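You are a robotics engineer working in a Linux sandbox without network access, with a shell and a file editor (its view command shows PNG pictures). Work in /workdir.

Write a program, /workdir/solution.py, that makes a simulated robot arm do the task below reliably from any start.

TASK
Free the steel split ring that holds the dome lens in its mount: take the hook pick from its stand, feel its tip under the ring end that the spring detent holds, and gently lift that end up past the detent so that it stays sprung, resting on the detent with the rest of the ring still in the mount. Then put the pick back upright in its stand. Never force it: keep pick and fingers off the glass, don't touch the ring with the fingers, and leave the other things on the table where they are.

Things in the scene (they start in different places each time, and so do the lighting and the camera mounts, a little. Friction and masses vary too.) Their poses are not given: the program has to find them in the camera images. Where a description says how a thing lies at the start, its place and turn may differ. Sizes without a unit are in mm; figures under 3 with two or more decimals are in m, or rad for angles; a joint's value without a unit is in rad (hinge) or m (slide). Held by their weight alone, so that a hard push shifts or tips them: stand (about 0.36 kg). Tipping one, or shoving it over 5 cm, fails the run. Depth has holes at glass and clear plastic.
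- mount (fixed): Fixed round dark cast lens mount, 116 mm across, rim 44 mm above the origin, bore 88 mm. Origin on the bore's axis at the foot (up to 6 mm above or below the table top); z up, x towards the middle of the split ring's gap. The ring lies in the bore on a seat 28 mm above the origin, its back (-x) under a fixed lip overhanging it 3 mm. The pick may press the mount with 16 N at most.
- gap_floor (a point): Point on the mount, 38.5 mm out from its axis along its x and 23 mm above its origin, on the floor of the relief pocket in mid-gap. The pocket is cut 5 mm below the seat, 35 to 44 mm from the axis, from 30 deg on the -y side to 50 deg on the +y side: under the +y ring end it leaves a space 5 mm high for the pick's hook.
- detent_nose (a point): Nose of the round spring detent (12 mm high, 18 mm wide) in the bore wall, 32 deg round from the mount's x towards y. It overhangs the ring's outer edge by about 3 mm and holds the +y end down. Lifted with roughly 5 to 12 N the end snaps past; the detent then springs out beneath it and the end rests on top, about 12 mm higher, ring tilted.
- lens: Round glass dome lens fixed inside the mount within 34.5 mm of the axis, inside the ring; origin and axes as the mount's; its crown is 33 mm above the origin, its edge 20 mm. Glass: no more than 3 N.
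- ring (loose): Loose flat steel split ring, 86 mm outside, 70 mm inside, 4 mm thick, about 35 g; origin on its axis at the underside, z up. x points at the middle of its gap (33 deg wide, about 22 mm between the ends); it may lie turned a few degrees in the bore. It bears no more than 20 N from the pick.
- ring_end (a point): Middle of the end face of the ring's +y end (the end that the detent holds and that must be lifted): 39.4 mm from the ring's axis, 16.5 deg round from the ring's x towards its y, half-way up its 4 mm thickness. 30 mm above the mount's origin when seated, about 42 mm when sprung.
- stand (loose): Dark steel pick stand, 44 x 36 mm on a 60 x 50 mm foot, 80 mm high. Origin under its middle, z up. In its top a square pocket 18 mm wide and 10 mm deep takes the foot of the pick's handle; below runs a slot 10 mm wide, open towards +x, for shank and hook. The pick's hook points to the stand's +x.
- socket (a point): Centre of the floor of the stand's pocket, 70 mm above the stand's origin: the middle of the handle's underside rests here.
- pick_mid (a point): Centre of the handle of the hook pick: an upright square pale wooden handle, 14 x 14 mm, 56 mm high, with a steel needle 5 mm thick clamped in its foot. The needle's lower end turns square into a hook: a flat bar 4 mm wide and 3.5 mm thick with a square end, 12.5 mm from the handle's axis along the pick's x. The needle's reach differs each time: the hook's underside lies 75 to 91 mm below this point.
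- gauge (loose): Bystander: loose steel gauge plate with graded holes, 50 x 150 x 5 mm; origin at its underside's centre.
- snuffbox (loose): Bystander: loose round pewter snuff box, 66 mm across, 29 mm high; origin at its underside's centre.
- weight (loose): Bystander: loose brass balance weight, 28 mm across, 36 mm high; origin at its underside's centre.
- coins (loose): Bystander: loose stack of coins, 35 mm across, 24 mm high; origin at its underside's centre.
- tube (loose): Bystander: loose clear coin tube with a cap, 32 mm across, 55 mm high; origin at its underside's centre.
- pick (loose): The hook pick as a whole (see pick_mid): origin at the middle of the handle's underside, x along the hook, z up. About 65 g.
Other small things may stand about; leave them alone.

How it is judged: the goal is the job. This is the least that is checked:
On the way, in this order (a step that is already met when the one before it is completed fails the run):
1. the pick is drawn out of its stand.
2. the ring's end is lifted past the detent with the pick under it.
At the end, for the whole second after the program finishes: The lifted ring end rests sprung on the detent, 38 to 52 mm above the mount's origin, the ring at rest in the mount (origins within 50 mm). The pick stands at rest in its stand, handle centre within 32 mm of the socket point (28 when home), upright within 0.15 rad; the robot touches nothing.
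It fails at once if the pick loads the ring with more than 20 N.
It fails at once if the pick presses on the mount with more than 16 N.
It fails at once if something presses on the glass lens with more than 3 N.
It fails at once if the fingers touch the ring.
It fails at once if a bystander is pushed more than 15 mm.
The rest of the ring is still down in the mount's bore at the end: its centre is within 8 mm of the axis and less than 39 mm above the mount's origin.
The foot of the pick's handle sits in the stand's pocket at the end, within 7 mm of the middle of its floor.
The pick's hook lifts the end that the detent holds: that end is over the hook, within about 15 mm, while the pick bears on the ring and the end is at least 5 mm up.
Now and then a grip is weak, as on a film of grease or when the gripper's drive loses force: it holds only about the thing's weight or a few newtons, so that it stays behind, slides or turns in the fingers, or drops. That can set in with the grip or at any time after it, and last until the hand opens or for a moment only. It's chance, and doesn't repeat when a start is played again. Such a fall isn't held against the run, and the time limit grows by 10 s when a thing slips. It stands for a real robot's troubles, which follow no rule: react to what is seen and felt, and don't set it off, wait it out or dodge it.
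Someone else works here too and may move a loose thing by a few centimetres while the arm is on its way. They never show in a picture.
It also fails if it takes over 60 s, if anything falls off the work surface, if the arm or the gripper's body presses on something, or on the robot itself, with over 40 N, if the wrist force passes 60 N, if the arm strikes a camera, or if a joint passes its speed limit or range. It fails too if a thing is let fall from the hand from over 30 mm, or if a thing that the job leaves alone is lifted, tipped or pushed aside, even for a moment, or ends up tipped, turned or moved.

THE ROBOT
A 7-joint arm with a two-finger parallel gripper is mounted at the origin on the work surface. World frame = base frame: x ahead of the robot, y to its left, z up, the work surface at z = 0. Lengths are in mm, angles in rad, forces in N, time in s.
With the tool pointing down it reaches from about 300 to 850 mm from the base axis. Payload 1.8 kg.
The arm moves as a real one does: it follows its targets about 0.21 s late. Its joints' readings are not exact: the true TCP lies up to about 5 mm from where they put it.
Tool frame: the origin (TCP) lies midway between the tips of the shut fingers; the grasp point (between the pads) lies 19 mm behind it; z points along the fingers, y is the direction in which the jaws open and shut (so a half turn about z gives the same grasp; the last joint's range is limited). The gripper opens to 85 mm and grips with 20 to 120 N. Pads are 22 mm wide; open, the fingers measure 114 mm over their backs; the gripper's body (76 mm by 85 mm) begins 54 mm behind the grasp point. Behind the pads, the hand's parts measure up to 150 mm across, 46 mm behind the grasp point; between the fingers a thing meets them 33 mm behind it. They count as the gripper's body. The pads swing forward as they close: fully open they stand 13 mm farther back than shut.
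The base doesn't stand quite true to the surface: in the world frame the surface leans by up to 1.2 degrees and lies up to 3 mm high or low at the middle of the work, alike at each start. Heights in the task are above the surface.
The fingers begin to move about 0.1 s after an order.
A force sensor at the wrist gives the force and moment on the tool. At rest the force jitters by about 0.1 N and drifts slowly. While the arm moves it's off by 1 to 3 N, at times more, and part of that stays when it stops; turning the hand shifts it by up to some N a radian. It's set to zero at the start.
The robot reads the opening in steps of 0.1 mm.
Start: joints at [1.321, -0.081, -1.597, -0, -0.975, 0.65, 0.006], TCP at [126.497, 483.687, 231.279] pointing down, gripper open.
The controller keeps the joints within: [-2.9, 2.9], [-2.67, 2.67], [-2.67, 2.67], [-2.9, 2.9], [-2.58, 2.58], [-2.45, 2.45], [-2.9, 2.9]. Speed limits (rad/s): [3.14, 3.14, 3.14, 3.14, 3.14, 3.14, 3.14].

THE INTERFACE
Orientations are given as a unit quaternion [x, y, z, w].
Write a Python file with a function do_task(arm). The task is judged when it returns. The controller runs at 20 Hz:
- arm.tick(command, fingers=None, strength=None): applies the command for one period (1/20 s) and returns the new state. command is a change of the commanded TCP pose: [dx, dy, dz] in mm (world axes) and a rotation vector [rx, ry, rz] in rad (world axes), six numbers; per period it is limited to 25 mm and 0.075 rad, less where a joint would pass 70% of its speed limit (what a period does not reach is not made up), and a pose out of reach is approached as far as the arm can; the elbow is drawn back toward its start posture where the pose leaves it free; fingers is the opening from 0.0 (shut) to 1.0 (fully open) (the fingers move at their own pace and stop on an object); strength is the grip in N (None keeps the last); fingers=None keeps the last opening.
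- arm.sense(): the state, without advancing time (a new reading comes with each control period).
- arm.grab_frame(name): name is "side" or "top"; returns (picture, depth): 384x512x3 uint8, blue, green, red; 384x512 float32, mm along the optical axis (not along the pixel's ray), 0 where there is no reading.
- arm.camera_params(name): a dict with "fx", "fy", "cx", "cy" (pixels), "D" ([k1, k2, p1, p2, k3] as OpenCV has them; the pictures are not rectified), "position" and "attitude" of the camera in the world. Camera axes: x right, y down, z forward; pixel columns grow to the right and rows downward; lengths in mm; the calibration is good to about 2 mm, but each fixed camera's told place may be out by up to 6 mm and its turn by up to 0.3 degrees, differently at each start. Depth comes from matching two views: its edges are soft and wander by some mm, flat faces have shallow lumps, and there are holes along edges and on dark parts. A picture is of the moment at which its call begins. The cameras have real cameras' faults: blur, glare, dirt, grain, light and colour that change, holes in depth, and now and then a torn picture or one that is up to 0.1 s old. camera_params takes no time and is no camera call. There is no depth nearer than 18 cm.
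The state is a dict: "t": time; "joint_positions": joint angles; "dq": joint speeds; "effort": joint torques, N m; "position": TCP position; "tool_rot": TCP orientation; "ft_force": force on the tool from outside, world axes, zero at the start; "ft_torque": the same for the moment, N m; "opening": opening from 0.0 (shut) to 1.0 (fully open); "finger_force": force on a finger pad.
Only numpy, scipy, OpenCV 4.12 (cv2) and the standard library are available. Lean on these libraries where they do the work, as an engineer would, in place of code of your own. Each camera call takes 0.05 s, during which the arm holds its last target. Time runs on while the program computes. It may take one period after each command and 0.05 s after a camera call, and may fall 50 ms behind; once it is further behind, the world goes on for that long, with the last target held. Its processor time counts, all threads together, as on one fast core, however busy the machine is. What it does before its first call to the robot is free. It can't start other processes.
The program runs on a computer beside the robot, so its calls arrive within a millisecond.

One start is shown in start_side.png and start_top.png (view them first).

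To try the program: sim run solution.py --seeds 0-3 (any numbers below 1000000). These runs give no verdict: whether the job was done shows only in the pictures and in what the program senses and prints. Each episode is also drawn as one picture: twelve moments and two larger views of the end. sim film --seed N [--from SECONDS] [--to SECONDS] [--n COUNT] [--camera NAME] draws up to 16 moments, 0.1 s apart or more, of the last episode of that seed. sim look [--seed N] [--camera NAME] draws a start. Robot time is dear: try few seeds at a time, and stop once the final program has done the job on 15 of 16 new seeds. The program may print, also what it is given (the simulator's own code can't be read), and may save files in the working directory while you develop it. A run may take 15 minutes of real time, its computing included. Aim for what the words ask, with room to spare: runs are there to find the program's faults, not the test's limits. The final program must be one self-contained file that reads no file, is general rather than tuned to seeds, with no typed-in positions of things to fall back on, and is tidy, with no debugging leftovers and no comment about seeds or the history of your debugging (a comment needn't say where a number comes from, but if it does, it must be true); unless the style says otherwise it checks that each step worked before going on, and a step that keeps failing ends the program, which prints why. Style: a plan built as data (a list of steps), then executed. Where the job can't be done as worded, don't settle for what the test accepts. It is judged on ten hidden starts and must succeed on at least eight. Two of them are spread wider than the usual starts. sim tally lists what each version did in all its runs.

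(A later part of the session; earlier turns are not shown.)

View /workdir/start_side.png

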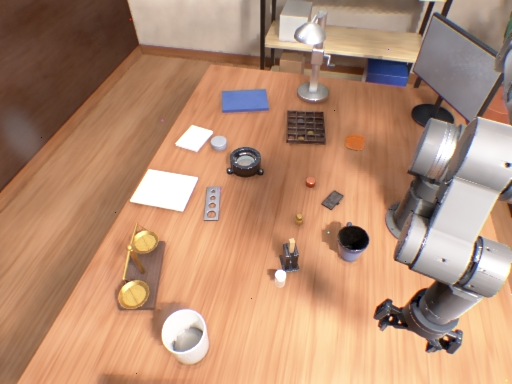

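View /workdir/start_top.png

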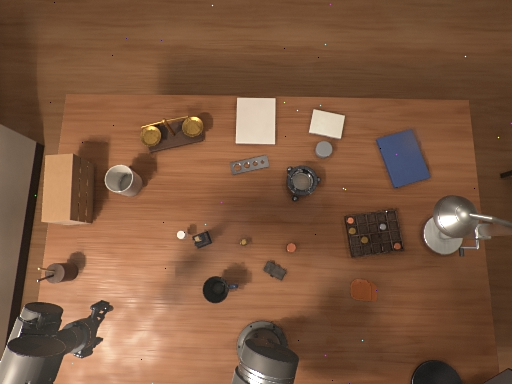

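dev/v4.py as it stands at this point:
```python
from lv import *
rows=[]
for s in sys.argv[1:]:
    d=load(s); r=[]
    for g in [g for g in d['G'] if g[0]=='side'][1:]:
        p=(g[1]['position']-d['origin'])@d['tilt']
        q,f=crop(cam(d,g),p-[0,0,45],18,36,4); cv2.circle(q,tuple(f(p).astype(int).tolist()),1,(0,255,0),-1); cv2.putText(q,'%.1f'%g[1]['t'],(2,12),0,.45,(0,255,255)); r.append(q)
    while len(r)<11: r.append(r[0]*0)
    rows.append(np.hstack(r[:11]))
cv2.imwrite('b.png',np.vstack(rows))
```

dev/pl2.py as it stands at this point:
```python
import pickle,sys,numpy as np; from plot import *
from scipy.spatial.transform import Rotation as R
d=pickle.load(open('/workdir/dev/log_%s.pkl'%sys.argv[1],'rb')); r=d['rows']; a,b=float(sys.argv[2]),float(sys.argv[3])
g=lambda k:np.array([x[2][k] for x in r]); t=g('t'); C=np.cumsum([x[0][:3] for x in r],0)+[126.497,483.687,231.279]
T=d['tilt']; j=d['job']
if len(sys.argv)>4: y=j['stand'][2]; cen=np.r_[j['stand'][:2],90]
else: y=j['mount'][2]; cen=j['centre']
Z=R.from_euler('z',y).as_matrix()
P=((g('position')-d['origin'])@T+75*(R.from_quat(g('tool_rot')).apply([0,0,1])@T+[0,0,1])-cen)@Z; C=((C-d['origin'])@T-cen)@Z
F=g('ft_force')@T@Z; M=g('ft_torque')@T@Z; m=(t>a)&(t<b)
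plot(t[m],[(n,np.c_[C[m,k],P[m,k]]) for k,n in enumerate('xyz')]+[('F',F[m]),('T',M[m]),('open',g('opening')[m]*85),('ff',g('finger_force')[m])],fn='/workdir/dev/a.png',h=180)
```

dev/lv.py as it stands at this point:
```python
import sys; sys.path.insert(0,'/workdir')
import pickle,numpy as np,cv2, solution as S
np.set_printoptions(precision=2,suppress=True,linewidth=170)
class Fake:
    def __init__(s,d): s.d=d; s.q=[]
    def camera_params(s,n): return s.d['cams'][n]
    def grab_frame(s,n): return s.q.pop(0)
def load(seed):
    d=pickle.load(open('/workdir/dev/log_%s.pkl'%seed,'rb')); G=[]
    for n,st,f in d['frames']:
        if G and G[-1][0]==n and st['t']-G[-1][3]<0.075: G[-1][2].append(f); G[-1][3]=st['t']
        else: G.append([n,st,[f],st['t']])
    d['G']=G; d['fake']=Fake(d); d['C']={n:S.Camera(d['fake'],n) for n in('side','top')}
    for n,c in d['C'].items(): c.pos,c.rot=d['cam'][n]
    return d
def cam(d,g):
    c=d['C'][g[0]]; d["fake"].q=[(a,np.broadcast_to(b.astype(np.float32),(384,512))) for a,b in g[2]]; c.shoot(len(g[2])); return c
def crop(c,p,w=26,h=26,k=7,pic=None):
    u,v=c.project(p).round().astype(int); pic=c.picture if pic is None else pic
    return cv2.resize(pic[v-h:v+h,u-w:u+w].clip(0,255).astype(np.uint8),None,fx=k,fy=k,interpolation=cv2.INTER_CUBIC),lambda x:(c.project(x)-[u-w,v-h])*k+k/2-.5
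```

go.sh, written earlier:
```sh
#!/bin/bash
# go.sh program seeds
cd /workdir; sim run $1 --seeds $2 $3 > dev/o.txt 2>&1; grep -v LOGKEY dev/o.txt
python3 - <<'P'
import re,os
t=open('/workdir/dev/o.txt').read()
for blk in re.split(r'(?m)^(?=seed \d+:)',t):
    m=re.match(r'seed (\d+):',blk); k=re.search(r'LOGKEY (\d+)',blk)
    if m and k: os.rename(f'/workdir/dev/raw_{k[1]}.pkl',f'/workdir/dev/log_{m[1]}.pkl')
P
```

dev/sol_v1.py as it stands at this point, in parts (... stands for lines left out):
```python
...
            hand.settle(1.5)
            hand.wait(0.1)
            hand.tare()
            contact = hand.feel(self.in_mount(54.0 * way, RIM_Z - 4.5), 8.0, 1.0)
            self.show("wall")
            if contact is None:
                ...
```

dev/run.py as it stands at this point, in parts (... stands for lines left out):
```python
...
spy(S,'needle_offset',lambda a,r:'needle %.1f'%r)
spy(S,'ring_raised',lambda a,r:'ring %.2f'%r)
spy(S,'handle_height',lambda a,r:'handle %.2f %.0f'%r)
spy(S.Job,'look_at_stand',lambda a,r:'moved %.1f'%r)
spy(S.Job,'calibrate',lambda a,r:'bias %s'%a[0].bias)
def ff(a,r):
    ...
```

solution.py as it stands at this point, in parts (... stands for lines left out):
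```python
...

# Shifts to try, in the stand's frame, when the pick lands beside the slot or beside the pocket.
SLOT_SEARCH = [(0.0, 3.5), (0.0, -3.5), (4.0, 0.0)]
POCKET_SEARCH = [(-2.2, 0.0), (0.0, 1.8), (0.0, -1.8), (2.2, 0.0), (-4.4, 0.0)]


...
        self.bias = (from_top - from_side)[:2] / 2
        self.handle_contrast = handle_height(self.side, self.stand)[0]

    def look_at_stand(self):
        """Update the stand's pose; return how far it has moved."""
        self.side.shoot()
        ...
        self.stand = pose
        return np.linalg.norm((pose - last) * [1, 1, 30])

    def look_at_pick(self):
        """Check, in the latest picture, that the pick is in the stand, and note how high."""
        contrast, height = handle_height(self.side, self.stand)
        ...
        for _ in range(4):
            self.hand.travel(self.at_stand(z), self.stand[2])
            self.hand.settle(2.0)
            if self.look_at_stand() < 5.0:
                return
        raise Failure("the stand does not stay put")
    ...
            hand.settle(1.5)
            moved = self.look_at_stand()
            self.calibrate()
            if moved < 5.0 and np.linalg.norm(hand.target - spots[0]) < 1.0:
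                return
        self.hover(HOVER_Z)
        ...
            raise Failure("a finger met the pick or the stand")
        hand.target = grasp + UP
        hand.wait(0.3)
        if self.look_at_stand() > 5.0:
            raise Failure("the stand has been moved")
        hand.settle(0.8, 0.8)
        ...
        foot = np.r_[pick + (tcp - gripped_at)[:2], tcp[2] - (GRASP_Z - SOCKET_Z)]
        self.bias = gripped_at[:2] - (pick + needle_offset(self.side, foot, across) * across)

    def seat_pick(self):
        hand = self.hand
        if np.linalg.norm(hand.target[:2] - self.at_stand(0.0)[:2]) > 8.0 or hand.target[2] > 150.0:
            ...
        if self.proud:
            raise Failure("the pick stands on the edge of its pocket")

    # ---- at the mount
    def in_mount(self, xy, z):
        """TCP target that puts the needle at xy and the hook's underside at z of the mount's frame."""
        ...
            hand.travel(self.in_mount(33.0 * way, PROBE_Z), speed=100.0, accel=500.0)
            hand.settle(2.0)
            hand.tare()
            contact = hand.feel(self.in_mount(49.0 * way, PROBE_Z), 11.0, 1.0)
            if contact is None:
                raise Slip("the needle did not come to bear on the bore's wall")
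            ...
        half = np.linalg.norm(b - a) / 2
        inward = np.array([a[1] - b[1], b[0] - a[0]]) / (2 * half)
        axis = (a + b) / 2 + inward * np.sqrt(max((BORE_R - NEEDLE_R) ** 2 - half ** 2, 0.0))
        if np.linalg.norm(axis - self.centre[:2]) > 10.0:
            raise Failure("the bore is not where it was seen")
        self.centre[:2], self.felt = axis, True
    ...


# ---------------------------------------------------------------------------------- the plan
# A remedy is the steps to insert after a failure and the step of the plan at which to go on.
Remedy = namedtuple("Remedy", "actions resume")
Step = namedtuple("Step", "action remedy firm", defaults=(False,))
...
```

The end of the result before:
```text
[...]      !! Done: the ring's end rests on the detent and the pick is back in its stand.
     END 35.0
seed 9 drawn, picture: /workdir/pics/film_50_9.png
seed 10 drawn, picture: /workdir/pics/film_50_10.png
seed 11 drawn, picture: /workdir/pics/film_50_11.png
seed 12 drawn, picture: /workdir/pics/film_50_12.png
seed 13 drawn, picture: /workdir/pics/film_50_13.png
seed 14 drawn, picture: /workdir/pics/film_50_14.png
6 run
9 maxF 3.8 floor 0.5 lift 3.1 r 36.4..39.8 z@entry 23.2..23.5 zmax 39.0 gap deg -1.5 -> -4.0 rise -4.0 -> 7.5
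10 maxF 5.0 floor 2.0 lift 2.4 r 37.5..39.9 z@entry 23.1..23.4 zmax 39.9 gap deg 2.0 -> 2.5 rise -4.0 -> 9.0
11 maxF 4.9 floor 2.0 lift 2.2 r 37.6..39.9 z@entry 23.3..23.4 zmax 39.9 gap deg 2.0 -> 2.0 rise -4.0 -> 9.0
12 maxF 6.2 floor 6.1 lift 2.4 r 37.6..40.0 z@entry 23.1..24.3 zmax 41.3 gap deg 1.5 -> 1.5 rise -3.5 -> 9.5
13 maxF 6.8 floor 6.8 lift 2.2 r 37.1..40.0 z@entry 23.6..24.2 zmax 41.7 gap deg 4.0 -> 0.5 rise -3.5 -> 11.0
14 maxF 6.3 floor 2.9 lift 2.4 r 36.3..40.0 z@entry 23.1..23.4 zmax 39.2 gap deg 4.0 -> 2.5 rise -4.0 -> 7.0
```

```bash
cd /workdir/dev; cat > inj.py <<'E'
import sys; sys.path[:0]=['/workdir/dev','/workdir']
import run, solution as S, numpy as np, pickle, json
def after(step,delay,fn):
    "call fn(job) once, delay s after the step begins"
    st={}
    f=S.print
    def p(x):
        f(x)
        if x.endswith(step) and 't' not in st:
            st['t']=run.J[0].hand.time+delay
            if delay==0: st['d']=1; fn(run.J[0])
    S.print=p; tk=S.Hand.tick
    def tick(s,**g):
        if 't' in st and 'd' not in st and s.time>=st['t']: st['d']=1; g.update(fn(run.J[0]) or {})
        tk(s,**g)
    S.Hand.tick=tick
weak=lambda j:dict(strength=20)
def shift(name,v):
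    def f(j): setattr(j,name,getattr(j,name)+v)
    return f
def stand_frame(v): 
    def f(j): j.bias=j.bias+S.rot_z(j.stand[2])[:2,:2]@v
    return f
SC={'a':lambda:after('lift_end',1.2,weak),
 'b':lambda:(after('feel_bore',2.5,weak),after('reach_stand',0,shift('stand',np.array([35,-30,.2])))),
 'c':lambda:(after('seat_pick',0,stand_frame([3.5,0])),after('enter_gap',0,shift('gap_shift',4.5))),
 'd':lambda:(after('seat_pick',0,stand_frame([0,-4.5])),after('slide_under',1.0,weak)),
 'e':lambda:(after('seat_pick',0,shift('stand',np.array([-30,35,-.15]))),after('withdraw',.3,weak)),
 'f':lambda:(after('enter_gap',0,shift('gap_shift',-4.5)),after('seat_pick',0,stand_frame([-3.2,0]))),
 'g':lambda:after('draw_pick',.45,lambda j:dict(fingers=.22)) or after('draw_pick',.9,lambda j:dict(fingers=0)),
 'h':lambda:after('seat_pick',0,stand_frame([0,2.6])),
}
def do_task(arm):
    k=str(int(abs(arm.camera_params('top')['position'][0])*1000))
    sc=json.load(open('/workdir/dev/inj.json'))[k]; print('scenario',sc); SC[sc](); run.do_task(arm)
E
cat > mk.py <<'E'
import pickle,json,sys
o={}
for a in sys.argv[1:]:
    s,c=a.split(':'); o[int(abs(pickle.load(open('cap_%02d.pkl'%int(s),'rb'))['top_p']['position'][0])*1000)]=c
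json.dump(o,open('inj.json','w'))
E
python3 mk.py 15:a 16:b 17:c 18:d 19:e; ./go.sh dev/inj.py 15-19; python3 st.py 15 16 17 18 19
```

```text
seed 15: ran (24.77 s, 0.27 s of it while the program computed)
  peaks (forces smoothed over 0.04 s; joint_speed as a share of its limit): {'wrist_N': 1.62, 'joint_speed': 0.33}
  printed:
    scenario a
    0.1:survey <ring -1.84> <handle 0.53 -3> 0.8:reach_stand <moved 0.3> <bias [ 6.4 -3.4]> <moved 0.0> <handle 0.54 -3> 4.8:grip_pick <moved 2.7> 7.7:draw_pick 
     !!   8.1 s  draw_pick failed: the grip has gone weak
     8.1:back_out 8.1:seat_pick <hit [ 0.1  0.1 10.6]> 10.7:let_go 11.1:look_again <moved 2.6> <handle 0.42 -6> 11.2:grip_pick <moved 2.0> 
     !!  13.5 s  grip_pick failed: the fingers stopped 8 mm apart, not on the handle
     13.5:stand_clear 14.8:reach_stand <moved 2.2> <handle 0.51 -4> 15.3:grip_pick <moved 1.8> 
     !!  18.4 s  grip_pick failed: the fingers stopped 8 mm apart, not on the handle
     18.4:stand_clear 19.7:reach_stand <moved 1.8> <handle 0.52 -4> 20.1:grip_pick <moved 1.9> 
     !!  23.2 s  grip_pick failed: the fingers stopped 8 mm apart, not on the handle
     
     !! Giving up: grip_pick keeps failing: the fingers stopped 8 mm apart, not on the handle
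     END 23.2
    WEAK at [[ 8.1 24.9 13.6]
     [13.7  0.  14.3]
     [18.5  0.  14.4]]
seed 16: ran (37.87 s, 0.42 s of it while the program computed)
  peaks (forces smoothed over 0.04 s; joint_speed as a share of its limit): {'wrist_N': 5.95, 'joint_speed': 0.44}
  printed:
    scenario b
    0.1:survey <ring -1.71> <handle 0.65 -2> 0.8:reach_stand <moved 46.5> <bias [-2.4  5.2]> <moved 0.0> <handle 0.69 -2> 5.5:grip_pick <moved 0.8> 8.4:draw_pick <needle 0.0> 9.9:feel_rim <hit [ 12.  -54.6  47.6]> 13.8:feel_bore <hit [  8.3 -40.   38.6]> <hit [44.4 -5.9 39.3]> 18.8:enter_gap 21.4:slide_under 23.0:lift_end 25.6:withdraw 28.5:check_ring <ring 0.97> 28.7:seat_pick <moved 0.8> <hit [ 0.1 -0.2  1.1]> 34.6:let_go 35.0:check_pick <moved 0.0> <handle 0.61 -2> 
     !! Done: the ring's end rests on the detent and the pick is back in its stand.
     END 36.2
seed 17: stopped at 60.00 s: out of time (60.0 s, 0.28 s of it while the program computed)
  peaks (forces smoothed over 0.04 s; joint_speed as a share of its limit): {'wrist_N': 4.6, 'joint_speed': 0.34}
  printed:
    scenario c
    0.1:survey <ring -1.58> <handle 0.83 0> 0.8:reach_stand <moved 0.1> <bias [4.5 0.7]> 3.0:grip_pick <moved 1.5> 6.1:draw_pick <needle 0.6> 7.6:feel_rim <hit [ 11.7 -55.   46.8]> 12.3:feel_bore 
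     !!  15.8 s  feel_bore failed: the needle did not come to bear on the bore's wall
     15.8:back_out 17.6:seat_pick <moved 0.3> <hit [ 0.   0.1 11. ]> <hit [ 0.4 -2.5  1.2]> 26.4:let_go 26.8:look_again <moved 1.9> <handle 0.84 -3> 26.9:grip_pick <moved 0.4> 29.5:draw_pick <needle 0.4> 31.0:feel_rim <hit [ 11.8 -55.   46.9]> 35.7:feel_bore <hit [  9.9 -46.8  39.4]> <hit [41.4 -5.3 39.3]> 41.3:enter_gap <hit [38.9 -0.2 32. ]> 45.8:slide_under 47.5:lift_end 50.1:withdraw 53.2:check_ring <ring 1.32> 53.3:seat_pick <moved 0.8> <hit [ 0.  -0.   1.2]> 60.0:let_go
seed 18: ran (61.98 s, 0.28 s of it while the program computed)
  peaks (forces smoothed over 0.04 s; joint_speed as a share of its limit): {'wrist_N': 9.99, 'joint_speed': 0.36}
  printed:
    scenario d
    0.1:survey <ring -1.58> <handle 0.53 -3> 0.8:reach_stand <moved 0.0> <bias [ 1.1 -5.4]> 4.1:grip_pick <moved 0.7> 7.2:draw_pick <needle 1.6> 8.7:feel_rim <hit [ 11.6 -54.8  42. ]> 13.3:feel_bore <hit [  9.1 -40.   39.5]> <hit [44.4 -6.1 39.2]> 18.5:enter_gap 21.0:slide_under 
     !!  22.3 s  slide_under failed: the grip has gone weak
     22.3:back_out 26.2:seat_pick <moved 0.4> <hit [ 0.2 -0.8 61.3]> <hit [-3.4 -0.7 -0.7]> 34.4:let_go 34.8:look_again <moved 2.0> <handle 0.57 -4> 34.9:grip_pick <moved 0.4> 36.9:draw_pick <needle -3.4> 38.4:feel_rim 38.4:feel_bore 38.4:enter_gap 44.3:slide_under 45.9:lift_end 48.6:withdraw 51.6:check_ring <ring 0.98> 51.7:seat_pick <moved 1.3> <hit [ 0.  -0.3  1. ]> 58.8:let_go 59.2:check_pick <moved 0.4> <handle 0.35 -6> 
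     !! Done: the ring's end rests on the detent and the pick is back in its stand.
     END 60.4
    WEAK at [[22.3 15.5 13.7]]
seed 19: ran (47.98 s, 0.28 s of it while the program computed)
  peaks (forces smoothed over 0.04 s; joint_speed as a share of its limit): {'wrist_N': 7.53, 'joint_speed': 0.33}
  printed:
    scenario e
    0.0:survey <ring -1.72> <handle 0.67 -3> 0.7:reach_stand <moved 0.4> <bias [-5.4 -1.4]> 4.3:grip_pick <moved 0.7> 7.6:draw_pick 
     !!   7.8 s  draw_pick failed: the grip has gone weak
     7.8:back_out 7.8:seat_pick <moved 46.8> <moved 0.4> 15.7:let_go 16.1:look_again <moved 0.3> <handle 0.75 -4> 16.2:grip_pick <moved 0.8> 17.7:draw_pick <needle -0.8> 19.2:feel_rim <hit [ 11.6 -54.7  49.6]> 23.2:feel_bore <hit [  9.  -38.7  39.5]> <hit [45.8 -5.9 39.4]> 28.3:enter_gap 30.9:slide_under 32.5:lift_end 35.2:withdraw 38.2:check_ring <ring 0.84> 38.3:seat_pick <moved 1.0> <hit [ 0.3 -0.2  1. ]> 44.8:let_go 45.2:check_pick <moved 0.0> <handle 0.69 -4> 
     !! Done: the ring's end rests on the detent and the pick is back in its stand.
     END 46.4
    WEAK at [[ 7.8 13.7 13.7]]
seed 15 drawn, picture: /workdir/pics/film_55_15.png
seed 16 drawn, picture: /workdir/pics/film_55_16.png
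seed 17 drawn, picture: /workdir/pics/film_55_17.png
seed 18 drawn, picture: /workdir/pics/film_55_18.png
seed 19 drawn, picture: /workdir/pics/film_55_19.png
5 run
16 maxF 6.7 floor 4.0 lift 2.5 r 37.8..39.9 z@entry 23.1..23.8 zmax 40.9 gap deg 0.0 -> -1.5 rise -2.5 -> 9.0
17 maxF 4.6 floor 4.2 lift 2.6 r 36.4..39.8 z@entry 23.1..24.1 zmax 40.8 gap deg -1.5 -> 1.5 rise -3.0 -> 11.5
18 maxF 6.8 floor 6.6 lift 2.4 r 37.2..40.1 z@entry 23.1..24.3 zmax 41.6 gap deg 5.0 -> 0.5 rise -2.0 -> 10.5
19 maxF 7.9 floor 7.7 lift 2.5 r 37.9..40.1 z@entry 23.3..24.3 zmax 41.6 gap deg -0.5 -> 0.5 rise -4.0 -> 7.5
```

```bash
cd /workdir/dev; sed -i 's/18,36,4)/18,30,5)/; s/p-\[0,0,45\]/p-[0,0,25]/; s/<11/<8/; s/:11\]/:8]/' v4.py; python3 v4.py 15; python3 - <<'E'
import cv2
a=cv2.imread('b.png'); cv2.imwrite('b.png',a)
E
python3 - <<'E'
import pickle,numpy as np
d=pickle.load(open('log_15.pkl','rb')); j=d['job']; print(j)
j['centre']=np.zeros(3); pickle.dump(d,open('log_15.pkl','wb'))
E
python3 pl2.py 15 6 15 s
```

View /workdir/dev/b.png

View /workdir/dev/a.png

```text
{'mount': array([ 5.77900000e+02, -7.61000000e+01, -4.57450449e-01]), 'stand': array([539.2       ,  82.9       ,   1.40769197]), 'lift': np.float64(0.0), 'bias': array([ 6.41237586, -3.384434  ]), 'stand_contrast': np.float64(0.6841740118203525), 'handle_contrast': np.float64(0.5338620839102196), 'proud': 0.0, 'gap_shift': 0.0}
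```

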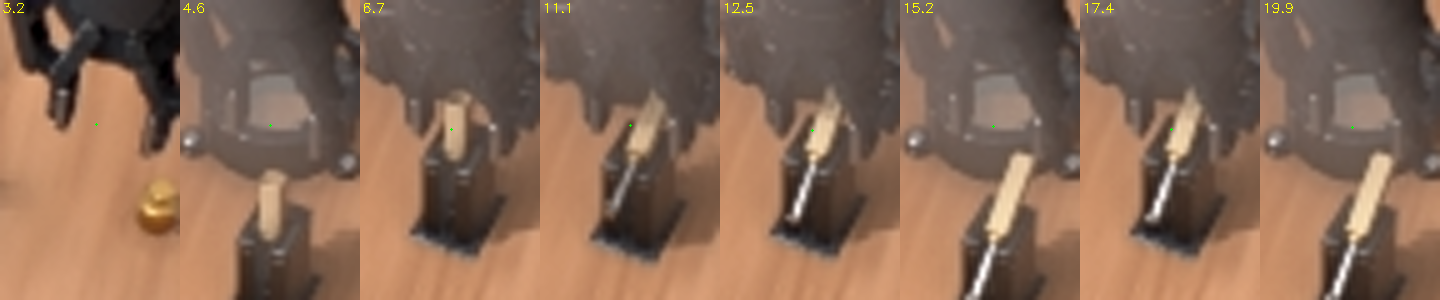

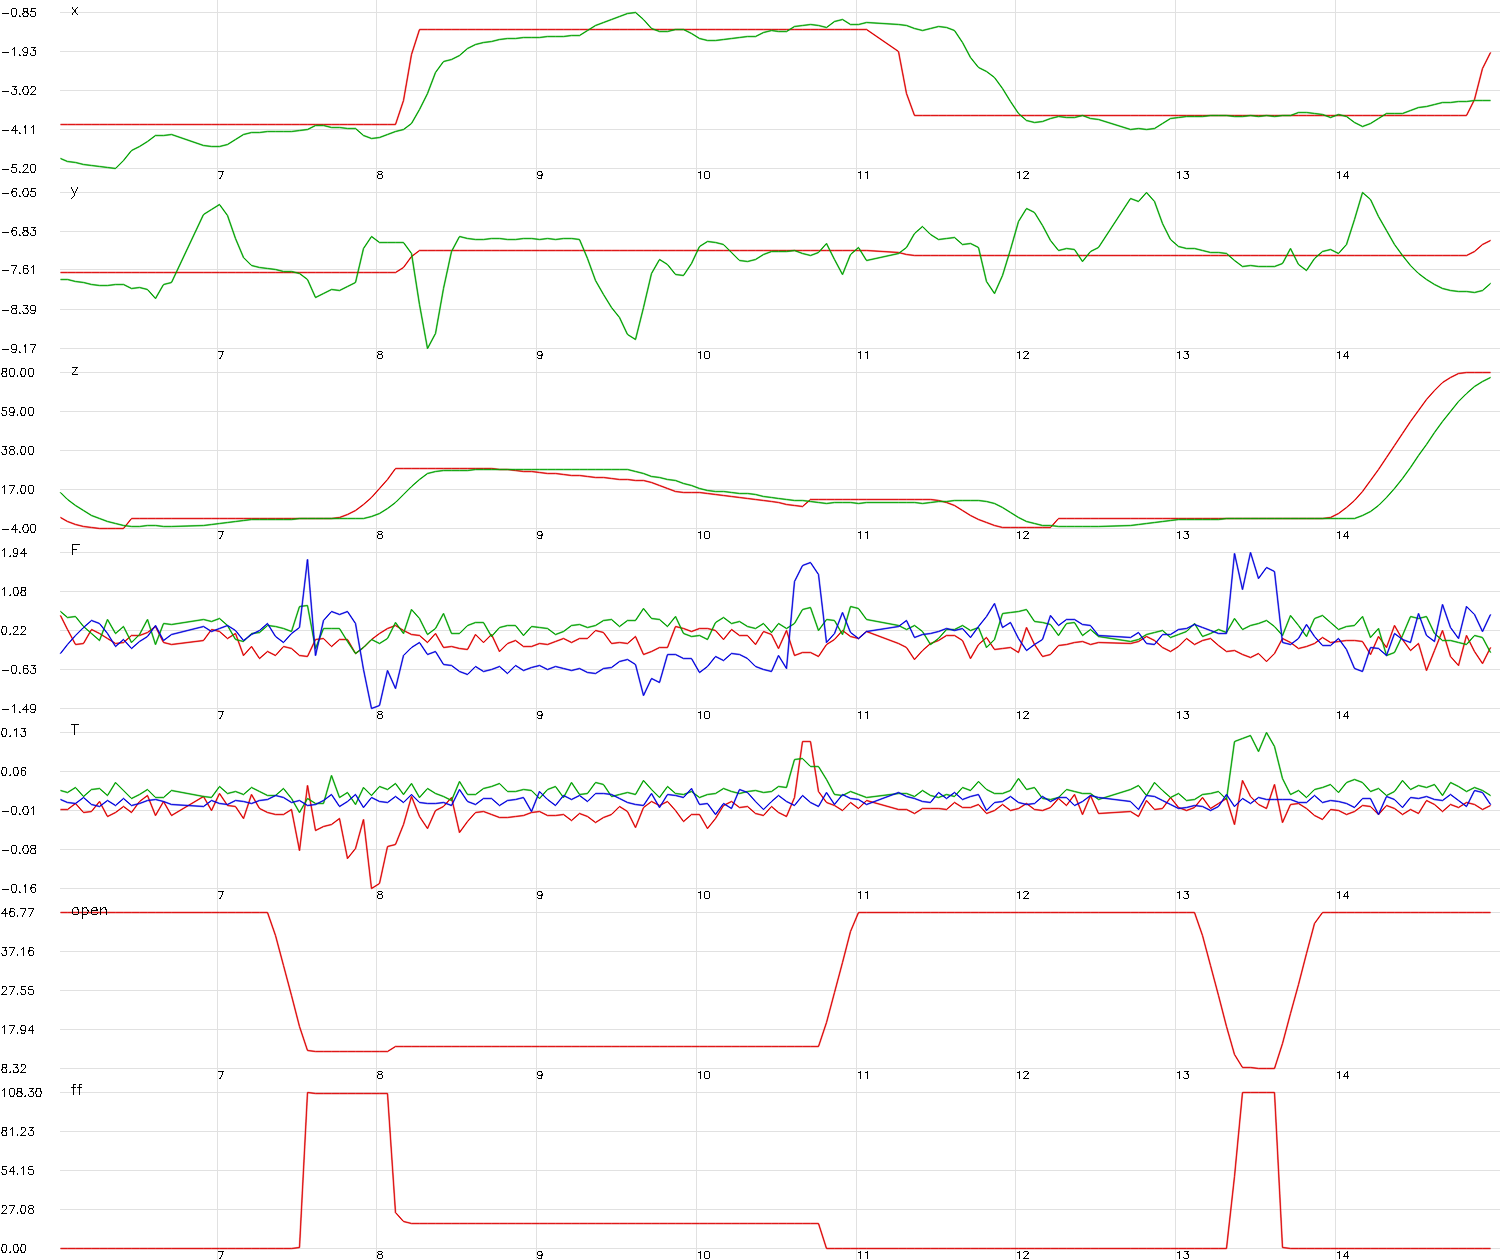

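```bash
cd /workdir/dev; python3 pl2.py 16 30 35 s; cp a.png b.png; python3 pl2.py 18 20.5 27
```

View /workdir/dev/b.png

View /workdir/dev/a.png

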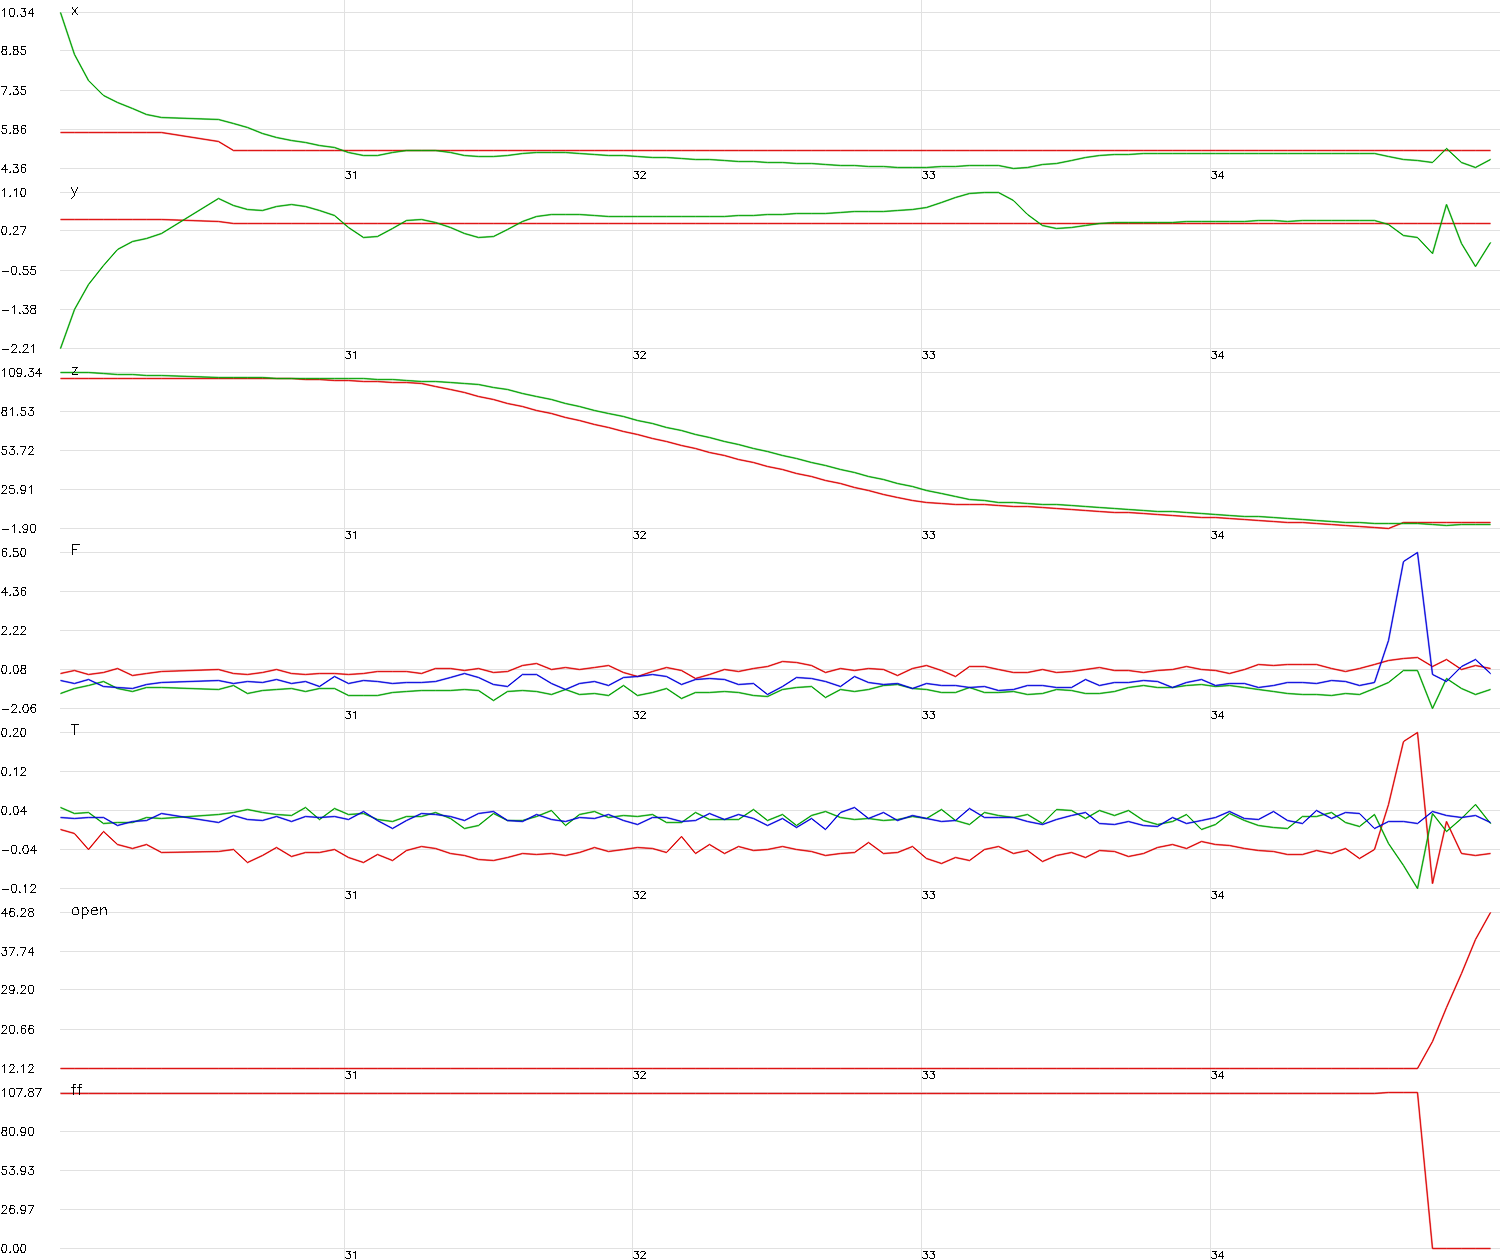

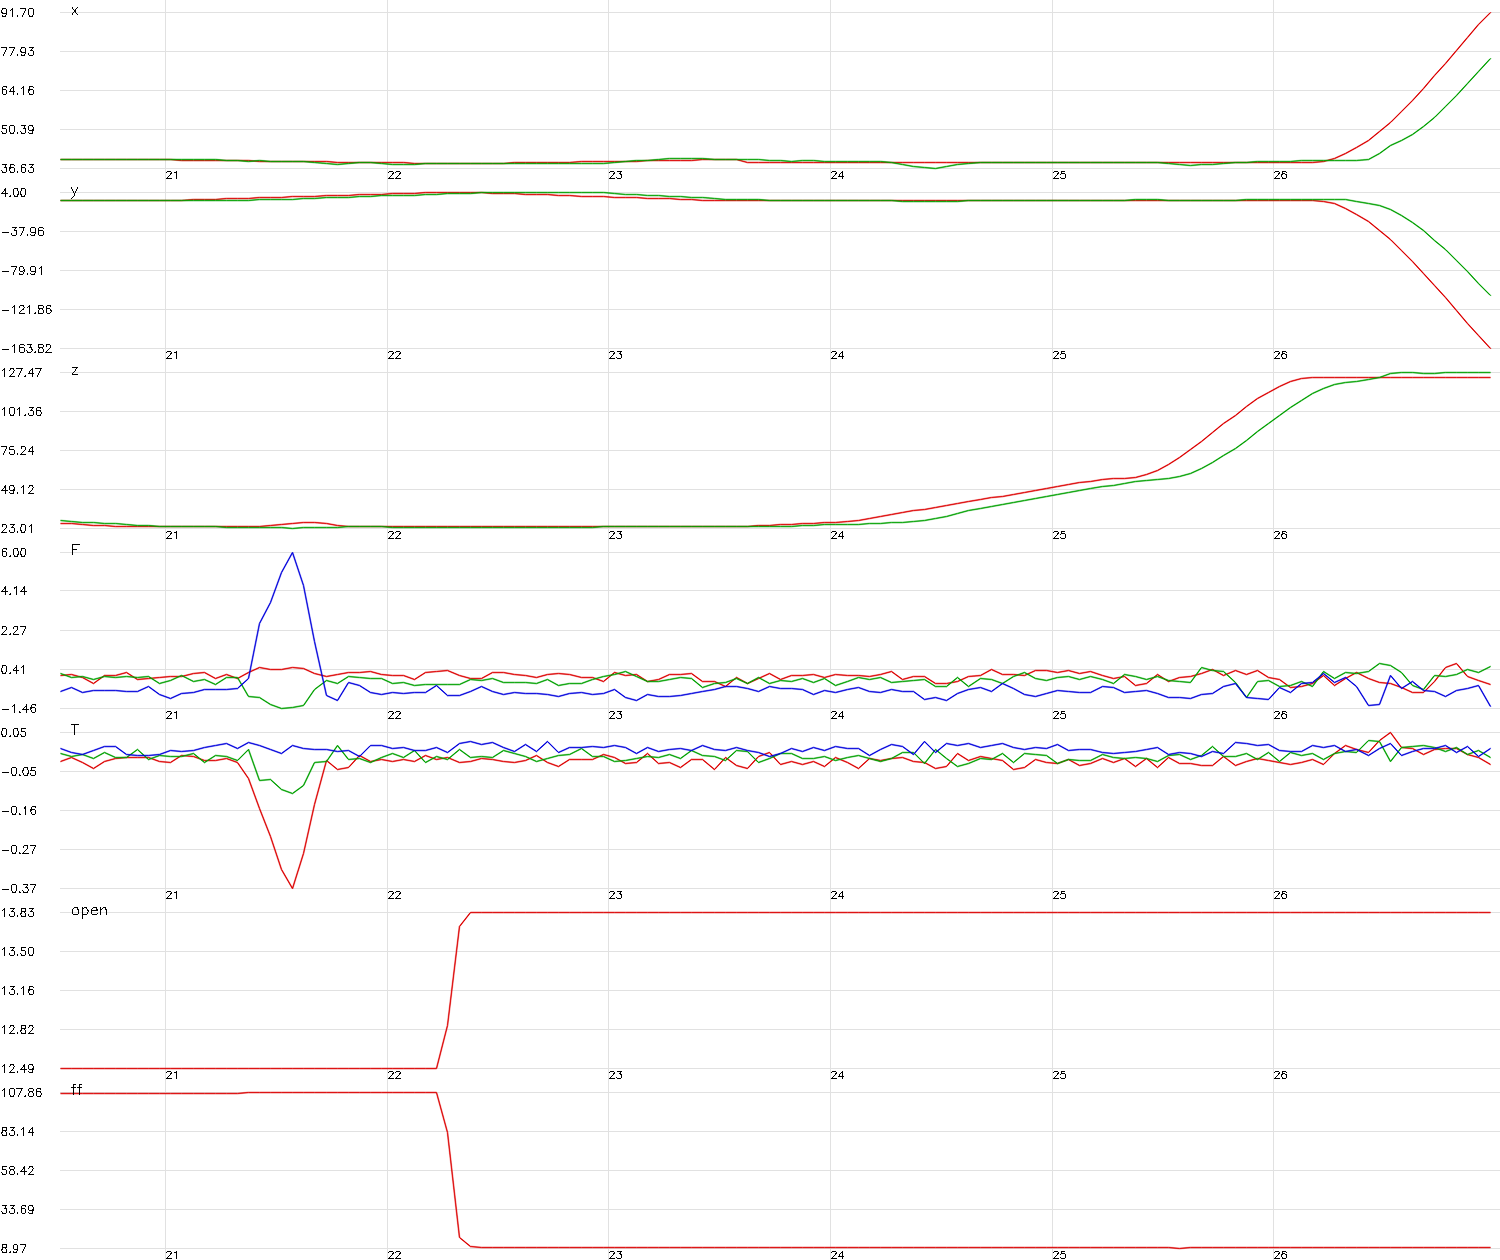

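```bash
cd /workdir; python3 - <<'E'
s=open('solution.py').read()
def rep(a,b):
    global s
    assert s.count(a)==1,(s.count(a),a); s=s.replace(a,b)
def between(a,b,new):
    global s
    i=s.index(a); j=s.index(b,i) if b else len(s); s=s[:i]+new+s[j:]
between("    def look_at_stand(self):","    def look_at_pick",'''    def look_at_stand(self, hand_low=False):
        """Update the stand's pose; return whether it has clearly been moved.

        Fingers next to the stand spoil its outline, so then only a clear move is believed.
        """
        self.side.shoot()
        last, cover = self.stand, [HANDLE_SHAPE]
        outline = Outline(self.side, [*last[:2], 40.0])
        score, pose = outline.refine(STAND_SHAPE, last, cover)
        if score < 0.75 * self.stand_contrast or np.linalg.norm((pose - last)[:2]) > 3.0:
            yaws = last[2] + np.radians([-24, -12, 0, 12, 24])
            wide = outline.search(STAND_SHAPE, last[:2], yaws, 65.0, cover)
            score, pose = max((score, pose), wide, key=lambda fit: fit[0])
        if score < 0.5 * self.stand_contrast:
            raise Failure("the stand cannot be made out")
        moved = np.linalg.norm((pose - last) * [1, 1, 30]) > 5.0
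        if moved or not hand_low:
            self.stand = pose
        return moved

''')
rep("            if self.look_at_stand() < 5.0:","            if not self.look_at_stand():")
rep("if moved < 5.0 and np","if not moved and np")
rep("if self.look_at_stand() > 5.0:","if self.look_at_stand(hand_low=True):")
between("    def seat_pick(self):","    # ---- at the mount",'''    def lower_pick(self, shift):
        """Lower the pick into the stand; return how far above its seat it came to bear."""
        hand = self.hand
        hand.travel(self.at_stand(hand.target[2], shift), self.stand[2])
        hand.settle(1.0, 0.8)
        hand.tare()
        contact, far = None, hand.target[2] > GRASP_Z + 25.0
        if far:
            contact = hand.feel(self.at_stand(GRASP_Z + 15.0, shift), 50.0, 3.0, within=8.0, gentle_start=True)
        if contact is None:
            contact = hand.feel(self.at_stand(GRASP_Z - 4.0, shift), 14.0, 2.0, gentle_start=not far)
        return 0.0 if contact is None else contact[2] - GRASP_Z

    def seat_pick(self):
        """The height at which the pick stops tells whether it is home, or what it has landed on."""
        hand = self.hand
        if np.linalg.norm((hand.target - self.at_stand(0.0))[:2]) > 8.0 or hand.target[2] > HOVER_Z:
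            self.rise(CARRY_Z)
            self.hover(CARRY_Z)
        elif hand.target[2] < GRASP_Z + POCKET_DEPTH / 2:
            return
        slot, pocket = list(SLOT_SEARCH), list(POCKET_SEARCH)
        shift = in_slot = np.zeros(2)
        while True:
            high = self.lower_pick(shift)
            # A pick that has slid down in the fingers reaches its seat early.
            beside_slot = high > (40.0 if hand.slipped else POCKET_DEPTH + 7.0)
            beside_pocket = POCKET_DEPTH - 2.0 < high <= POCKET_DEPTH + 7.0
            if beside_slot and slot:
                shift = in_slot = np.array(slot.pop(0))
            elif beside_pocket and pocket:
                shift = in_slot + pocket.pop(0)
            elif beside_slot or (beside_pocket and not hand.slipped):
                self.rise(CARRY_Z)
                raise Failure("the pick does not go into its stand")
            else:
                self.bias = self.at_stand(0.0, shift)[:2] - self.stand[:2]
                return
            hand.target = np.r_[hand.target[:2], GRASP_Z + high + 8.0]
            hand.settle(5.0)
            hand.target = hand.target - 3.0 * UP

    def let_go(self):
        self.hand.release()

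    def look_between_fingers(self):
        self.look_at_stand(hand_low=True)
        self.look_at_pick()

    def stand_clear(self):
        self.hand.release()
        self.in_bore = False
        self.rise(HOVER_Z)

    def check_pick(self):
        self.rise(HOVER_Z)
        self.hover(HOVER_Z)
        self.look_at_pick()
        if self.proud:
            raise Failure("the pick stands on the edge of its pocket")

''')
rep("POCKET_SEARCH = [(-2.2, 0.0), (0.0, 1.8), (0.0, -1.8), (2.2, 0.0), (-4.4, 0.0)]","POCKET_SEARCH = [(-2.5, 0.0), (2.5, 0.0), (0.0, 1.8), (0.0, -1.8), (-5.0, 0.0), (0.0, 0.0)]")
rep("49.0 * way","54.0 * way")
rep("self.centre[:2]) > 10.0","self.centre[:2]) > 13.0")
between("# A remedy is the steps",None,'''# A remedy is the actions to take after a failure, and the step of the plan at which to go on.
Remedy = namedtuple("Remedy", "actions resume")
LOOK_AGAIN = Remedy([], Job.survey)
REACH_AGAIN = Remedy([Job.stand_clear], Job.reach_stand)
REGRIP = Remedy([Job.back_out, Job.seat_pick, Job.let_go, Job.look_between_fingers], Job.grip_pick)
FEEL_AGAIN = Remedy([Job.back_out, Job.start_afresh], Job.feel_rim)
GET_OUT = Remedy([Job.back_out], Job.check_ring)
SEAT_AGAIN = Remedy([], Job.seat_pick)
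FIND_PICK = Remedy([Job.stand_clear], Job.check_pick)
PICK_UP_AGAIN = Remedy([Job.stand_clear, Job.grip_pick, Job.draw_pick], Job.seat_pick)

# A step has a remedy for each kind of failure; a weak grip interrupts only those with one for Slip.
Step = namedtuple("Step", "action remedies")
WORKING = {Failure: FEEL_AGAIN, Slip: REGRIP, Dropped: REACH_AGAIN}
PLAN = [
    Step(Job.survey, {Failure: LOOK_AGAIN}),
    Step(Job.reach_stand, {Failure: REACH_AGAIN}),
    Step(Job.grip_pick, {Failure: REACH_AGAIN}),
    Step(Job.draw_pick, {**WORKING, Failure: REGRIP}),
    Step(Job.feel_rim, WORKING),
    Step(Job.feel_bore, WORKING),
    Step(Job.enter_gap, WORKING),
    Step(Job.slide_under, WORKING),
    Step(Job.lift_end, WORKING),
    Step(Job.withdraw, {Failure: GET_OUT, Dropped: FIND_PICK}),
    Step(Job.check_ring, {Failure: FEEL_AGAIN}),
    Step(Job.seat_pick, {Failure: SEAT_AGAIN, Dropped: FIND_PICK}),
    Step(Job.let_go, {Failure: FIND_PICK}),
    Step(Job.check_pick, {Failure: PICK_UP_AGAIN}),
]
PACK_UP = [Job.back_out, Job.seat_pick, Job.stand_clear]     # after giving up with the pick in hand
TRIES = 3


def recovery(step, failure):
    """The steps that take the place of the rest of the plan after a failure."""
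    remedy = step.remedies.get(type(failure), step.remedies[Failure])
    meanwhile = {Failure: remedy, Dropped: step.remedies.get(Dropped, remedy)}
    resume = [planned.action for planned in PLAN].index(remedy.resume)
    return [Step(action, meanwhile) for action in remedy.actions] + PLAN[resume:]


def attempt(job, step):
    """Carry out a step; return its failure, if any."""
    print(f"{job.hand.time:5.1f} s  {step.action.__name__}")
    job.hand.needs_firm = Slip in step.remedies
    try:
        step.action(job)
    except Failure as failure:
        print(f"{job.hand.time:5.1f} s  {step.action.__name__} failed: {failure}")
        return failure
    return None


def do_task(arm):
    job, queue, failures = Job(arm), list(PLAN), Counter()
    while queue:
        step = queue.pop(0)
        failure = attempt(job, step)
        if failure is None:
            continue
        failures[step.action] += 1
        if failures[step.action] == TRIES:
            print(f"Giving up: {step.action.__name__} has failed {TRIES} times: {failure}")
            for action in PACK_UP if job.hand.holding else []:
                if attempt(job, Step(action, {})) is not None:
                    break
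            return
        queue = recovery(step, failure)
    print("Done: the ring's end rests on the detent and the pick is back in its stand.")
''')
open('solution.py','w').write(s)
E
cd dev; python3 - <<'E'
s=open('run.py').read()
s=s.replace("spy(S.Job,'look_at_stand',lambda a,r:'moved %.1f'%r)","spy(S.Job,'look_at_stand',lambda a,r:'MOVED' if r else '-')")
open('run.py','w').write(s)
s=open('inj.py').read()
s=s.replace("weak=lambda j:dict(strength=20)","weak=lambda j:setattr(j.hand,'slipped',True)")
s=s.replace(" 'g':lambda:after('draw_pick',.45,lambda j:dict(fingers=.22)) or after('draw_pick',.9,lambda j:dict(fingers=0)),"," 'g':lambda:(after('draw_pick',.1,lambda j:(setattr(j.hand,'needs_firm',False),dict(fingers=.25))[1]),after('draw_pick',.9,lambda j:dict(fingers=0))),")
open('inj.py','w').write(s)
E
cat > hm.py <<'E'
from lv import *
import importlib.util
exec(open('tp.py').read().split('f0=')[0])
j=S.Job(A(pickle.load(open('cap_03.pkl','rb')))); j.survey(); H=j.top.height_map()
from scipy import ndimage
L,n=ndimage.label(H>60)
for k in range(1,n+1):
    i=np.argwhere(L==k); print(S.AREA[0]+4*i.min(0),S.AREA[0]+4*i.max(0),H[L==k].max().round())
E
python3 hm.py; python3 mk.py 15:a 16:b 17:f 12:g 13:e 14:h; ./go.sh dev/inj.py 12-17; python3 st.py 12 13 14 15 16 17
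```

```text
[220. 432.] [228. 476.] 580.0
[ 396. -144.] [440. -96.] 124.0
[ 412. -480.] [ 488. -464.] 377.0
[ 464. -460.] [ 464. -460.] 354.0
[584. 472.] [608. 476.] 92.0
[788. 444.] [788. 444.] 123.0
[792. 444.] [796. 452.] 123.0
[796. 364.] [824. 388.] 154.0
[796. 376.] [796. 376.] 65.0
[796. 452.] [808. 456.] 114.0
[800. 380.] [800. 380.] 148.0
[800. 440.] [800. 440.] 117.0
[800. 464.] [800. 464.] 104.0
[804. 460.] [812. 476.] 77.0
[808. 396.] [812. 400.] 107.0
[808. 416.] [808. 416.] 105.0
[808. 420.] [824. 436.] 103.0
[812. 412.] [816. 416.] 105.0
[812. 440.] [820. 448.] 81.0
[816. 396.] [828. 404.] 107.0
[820. 340.] [832. 348.] 112.0
[824. 304.] [840. 312.] 64.0
[824. 356.] [824. 360.] 115.0
[824. 444.] [824. 444.] 61.0
[828. 412.] [828. 412.] 61.0
[836. 276.] [856. 300.] 74.0
[836. 320.] [844. 324.] 91.0
[844. 316.] [844. 316.] 92.0
[848. 276.] [848. 276.] 65.0
[848. 308.] [848. 312.] 92.0
[852. 280.] [852. 280.] 63.0
[856. 284.] [856. 284.] 63.0
seed 12: ran (41.54 s, 0.29 s of it while the program computed)
  peaks (forces smoothed over 0.04 s; joint_speed as a share of its limit): {'wrist_N': 5.44, 'joint_speed': 0.32}
  printed:
    scenario g
    0.0:survey <ring -1.66> <handle 0.45 -2> 0.7:reach_stand <bias [-2.6 -2.9]> 3.6:grip_pick 6.6:draw_pick 
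     !!   7.8 s  draw_pick failed: the fingers have shut on nothing
     7.8:stand_clear 8.2:reach_stand <handle 0.46 -2> 9.0:grip_pick 12.0:draw_pick <needle 2.0> 13.5:feel_rim <hit [ 11.7 -54.8  36.7]> 18.2:feel_bore <hit [  9.6 -41.3  39.5]> <hit [43.2 -6.  39.3]> 23.4:enter_gap 25.5:slide_under 27.1:lift_end 29.7:withdraw 32.8:check_ring <ring 0.93> 33.0:seat_pick <hit [ 0.  -0.1  1.2]> 38.2:let_go 38.6:check_pick <handle 0.44 -2> 
     !! Done: the ring's end rests on the detent and the pick is back in its stand.
     END 39.9
    WEAK at [[ 6.7 13.6 13.7]]
seed 13: ran (38.24 s, 0.34 s of it while the program computed)
  peaks (forces smoothed over 0.04 s; joint_speed as a share of its limit): {'wrist_N': 8.58, 'joint_speed': 0.41}
  printed:
    scenario e
    0.0:survey <ring -1.54> <handle 0.63 0> 0.7:reach_stand <bias [3.1 1.8]> 3.4:grip_pick 6.4:draw_pick <needle 0.2> 7.9:feel_rim <hit [ 11.5 -55.   44.2]> 12.5:feel_bore <hit [  8.6 -41.5  39.3]> <hit [37.7 -4.  39.1]> 17.3:enter_gap 19.9:slide_under 21.5:lift_end 24.1:withdraw 27.1:check_ring <ring 1.37> 27.3:seat_pick <MOVED> <hit [ 0.2 -0.1  1.1]> 34.9:let_go 35.3:check_pick <handle 0.60 -2> 
     !! Done: the ring's end rests on the detent and the pick is back in its stand.
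     END 36.6
seed 14: ran (39.27 s, 0.22 s of it while the program computed)
  peaks (forces smoothed over 0.04 s; joint_speed as a share of its limit): {'wrist_N': 8.08, 'joint_speed': 0.41}
  printed:
    scenario h
    0.0:survey <ring -1.81> <handle 0.79 0> 0.7:reach_stand <bias [ 0.2 -0.4]> 3.7:grip_pick 6.8:draw_pick 
     !!   6.9 s  draw_pick failed: the grip has gone weak
     6.9:back_out 6.9:seat_pick 6.9:let_go 7.3:look_between_fingers <handle 0.81 -2> 7.4:grip_pick 9.6:draw_pick <needle 2.8> 11.1:feel_rim <hit [ 11.7 -54.9  39. ]> 15.9:feel_bore <hit [  8.7 -41.3  39.1]> <hit [42.2 -4.8 39.2]> 20.9:enter_gap 23.1:slide_under 24.7:lift_end 27.3:withdraw 30.3:check_ring <ring 0.38> 30.4:seat_pick <hit [ 0.2 -0.3  1.1]> 36.0:let_go 36.4:check_pick <handle 0.77 0> 
     !! Done: the ring's end rests on the detent and the pick is back in its stand.
     END 37.7
    WEAK at [[ 6.9 49.6 13.2]]
seed 15: stopped at 60.00 s: out of time (60.0 s, 0.24 s of it while the program computed)
  peaks (forces smoothed over 0.04 s; joint_speed as a share of its limit): {'wrist_N': 7.57, 'joint_speed': 0.34}
  printed:
    scenario a
    0.0:survey <ring -1.84> <handle 0.54 -2> 0.7:reach_stand <bias [ 6.  -3.5]> <handle 0.54 -2> 4.7:grip_pick 7.6:draw_pick <needle 0.0> 9.1:feel_rim <hit [ 11.8 -55.1  37.6]> 14.2:feel_bore <hit [  9.5 -44.6  39. ]> <hit [45.9 -6.2 39.3]> 19.9:enter_gap 22.3:slide_under 23.9:lift_end 
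     !!  25.2 s  lift_end failed: the grip has gone weak
     25.2:back_out 30.4:seat_pick <hit [0.2 0.  1.1]> 35.9:let_go 36.3:look_between_fingers <handle 0.54 -3> 36.5:grip_pick 38.7:draw_pick <needle 0.0> 40.2:feel_rim 40.2:feel_bore 40.2:enter_gap 46.0:slide_under 47.6:lift_end 50.2:withdraw 53.2:check_ring <ring 0.95> 53.4:seat_pick <hit [ 0.2 -0.   1.1]> 58.9:let_go 59.3:check_pick
seed 16: ran (55.83 s, 0.33 s of it while the program computed)
  peaks (forces smoothed over 0.04 s; joint_speed as a share of its limit): {'wrist_N': 7.43, 'joint_speed': 0.44}
  printed:
    scenario b
    0.0:survey <ring -1.75> <handle 0.65 -2> 0.7:reach_stand <MOVED> <bias [-2.7  5.4]> <handle 0.68 -2> 5.4:grip_pick 8.3:draw_pick <needle 0.0> 9.8:feel_rim <hit [ 12.  -54.6  47.7]> 13.7:feel_bore 
     !!  16.2 s  feel_bore failed: the grip has gone weak
     16.2:back_out 18.3:seat_pick <hit [ 0.2 -0.2  1.1]> 24.0:let_go 24.4:look_between_fingers <handle 0.52 -6> 24.5:grip_pick 26.7:draw_pick <needle -0.4> 28.2:feel_rim <hit [ 12.  -54.8  47.8]> 32.0:feel_bore <hit [  8.3 -39.7  38.6]> <hit [44.4 -5.9 39.3]> 37.0:enter_gap 39.6:slide_under 41.2:lift_end 43.8:withdraw 46.7:check_ring <ring 0.91> 46.9:seat_pick <hit [ 0.3 -0.1  1.1]> 52.5:let_go 52.9:check_pick <handle 0.63 -2> 
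     !! Done: the ring's end rests on the detent and the pick is back in its stand.
     END 54.2
seed 17: ran (38.0 s, 0.2 s of it while the program computed)
  peaks (forces smoothed over 0.04 s; joint_speed as a share of its limit): {'wrist_N': 8.59, 'joint_speed': 0.34}
  printed:
    scenario f
    0.0:survey <ring -1.57> <handle 0.83 -3> 0.7:reach_stand <bias [4.5 0.8]> 3.0:grip_pick 6.0:draw_pick <needle 1.0> 7.5:feel_rim <hit [ 11.7 -55.   46.8]> 12.3:feel_bore <hit [ 10.  -47.4  39.5]> <hit [41.5 -5.3 39.3]> 17.9:enter_gap 20.6:slide_under 22.2:lift_end 24.8:withdraw 27.8:check_ring <ring 1.30> 27.9:seat_pick <hit [0.  0.2 1.1]> 34.6:let_go 35.0:check_pick <handle 0.86 3> 
     !! Done: the ring's end rests on the detent and the pick is back in its stand.
     END 36.4
seed 12 drawn, picture: /workdir/pics/film_61_12.png
seed 13 drawn, picture: /workdir/pics/film_61_13.png
seed 14 drawn, picture: /workdir/pics/film_61_14.png
seed 15 drawn, picture: /workdir/pics/film_61_15.png
seed 16 drawn, picture: /workdir/pics/film_61_16.png
seed 17 drawn, picture: /workdir/pics/film_61_17.png
6 run
12 maxF 6.0 floor 5.9 lift 2.5 r 37.7..39.9 z@entry 23.1..24.4 zmax 41.3 gap deg 0.0 -> 0.0 rise -3.0 -> 10.5
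13 maxF 6.6 floor 6.6 lift 2.1 r 37.0..40.1 z@entry 23.6..24.2 zmax 41.7 gap deg 4.0 -> 0.0 rise -3.5 -> 11.0
14 maxF 3.8 floor 3.2 lift 2.6 r 36.3..40.0 z@entry 23.1..23.9 zmax 39.2 gap deg 4.0 -> 2.5 rise -4.0 -> 7.0
15 maxF 4.3 floor 3.4 lift 2.4 r 36.4..40.2 z@entry 23.2..24.0 zmax 40.9 gap deg 2.5 -> 0.0 rise -4.0 -> 10.5
16 maxF 6.9 floor 3.5 lift 2.3 r 37.8..39.9 z@entry 23.1..23.7 zmax 40.9 gap deg 0.0 -> -2.0 rise -3.0 -> 8.5
17 maxF 4.2 floor 3.3 lift 2.8 r 36.4..39.8 z@entry 23.6..29.5 zmax 39.6 gap deg -2.0 -> -4.5 rise -3.0 -> 11.5
```

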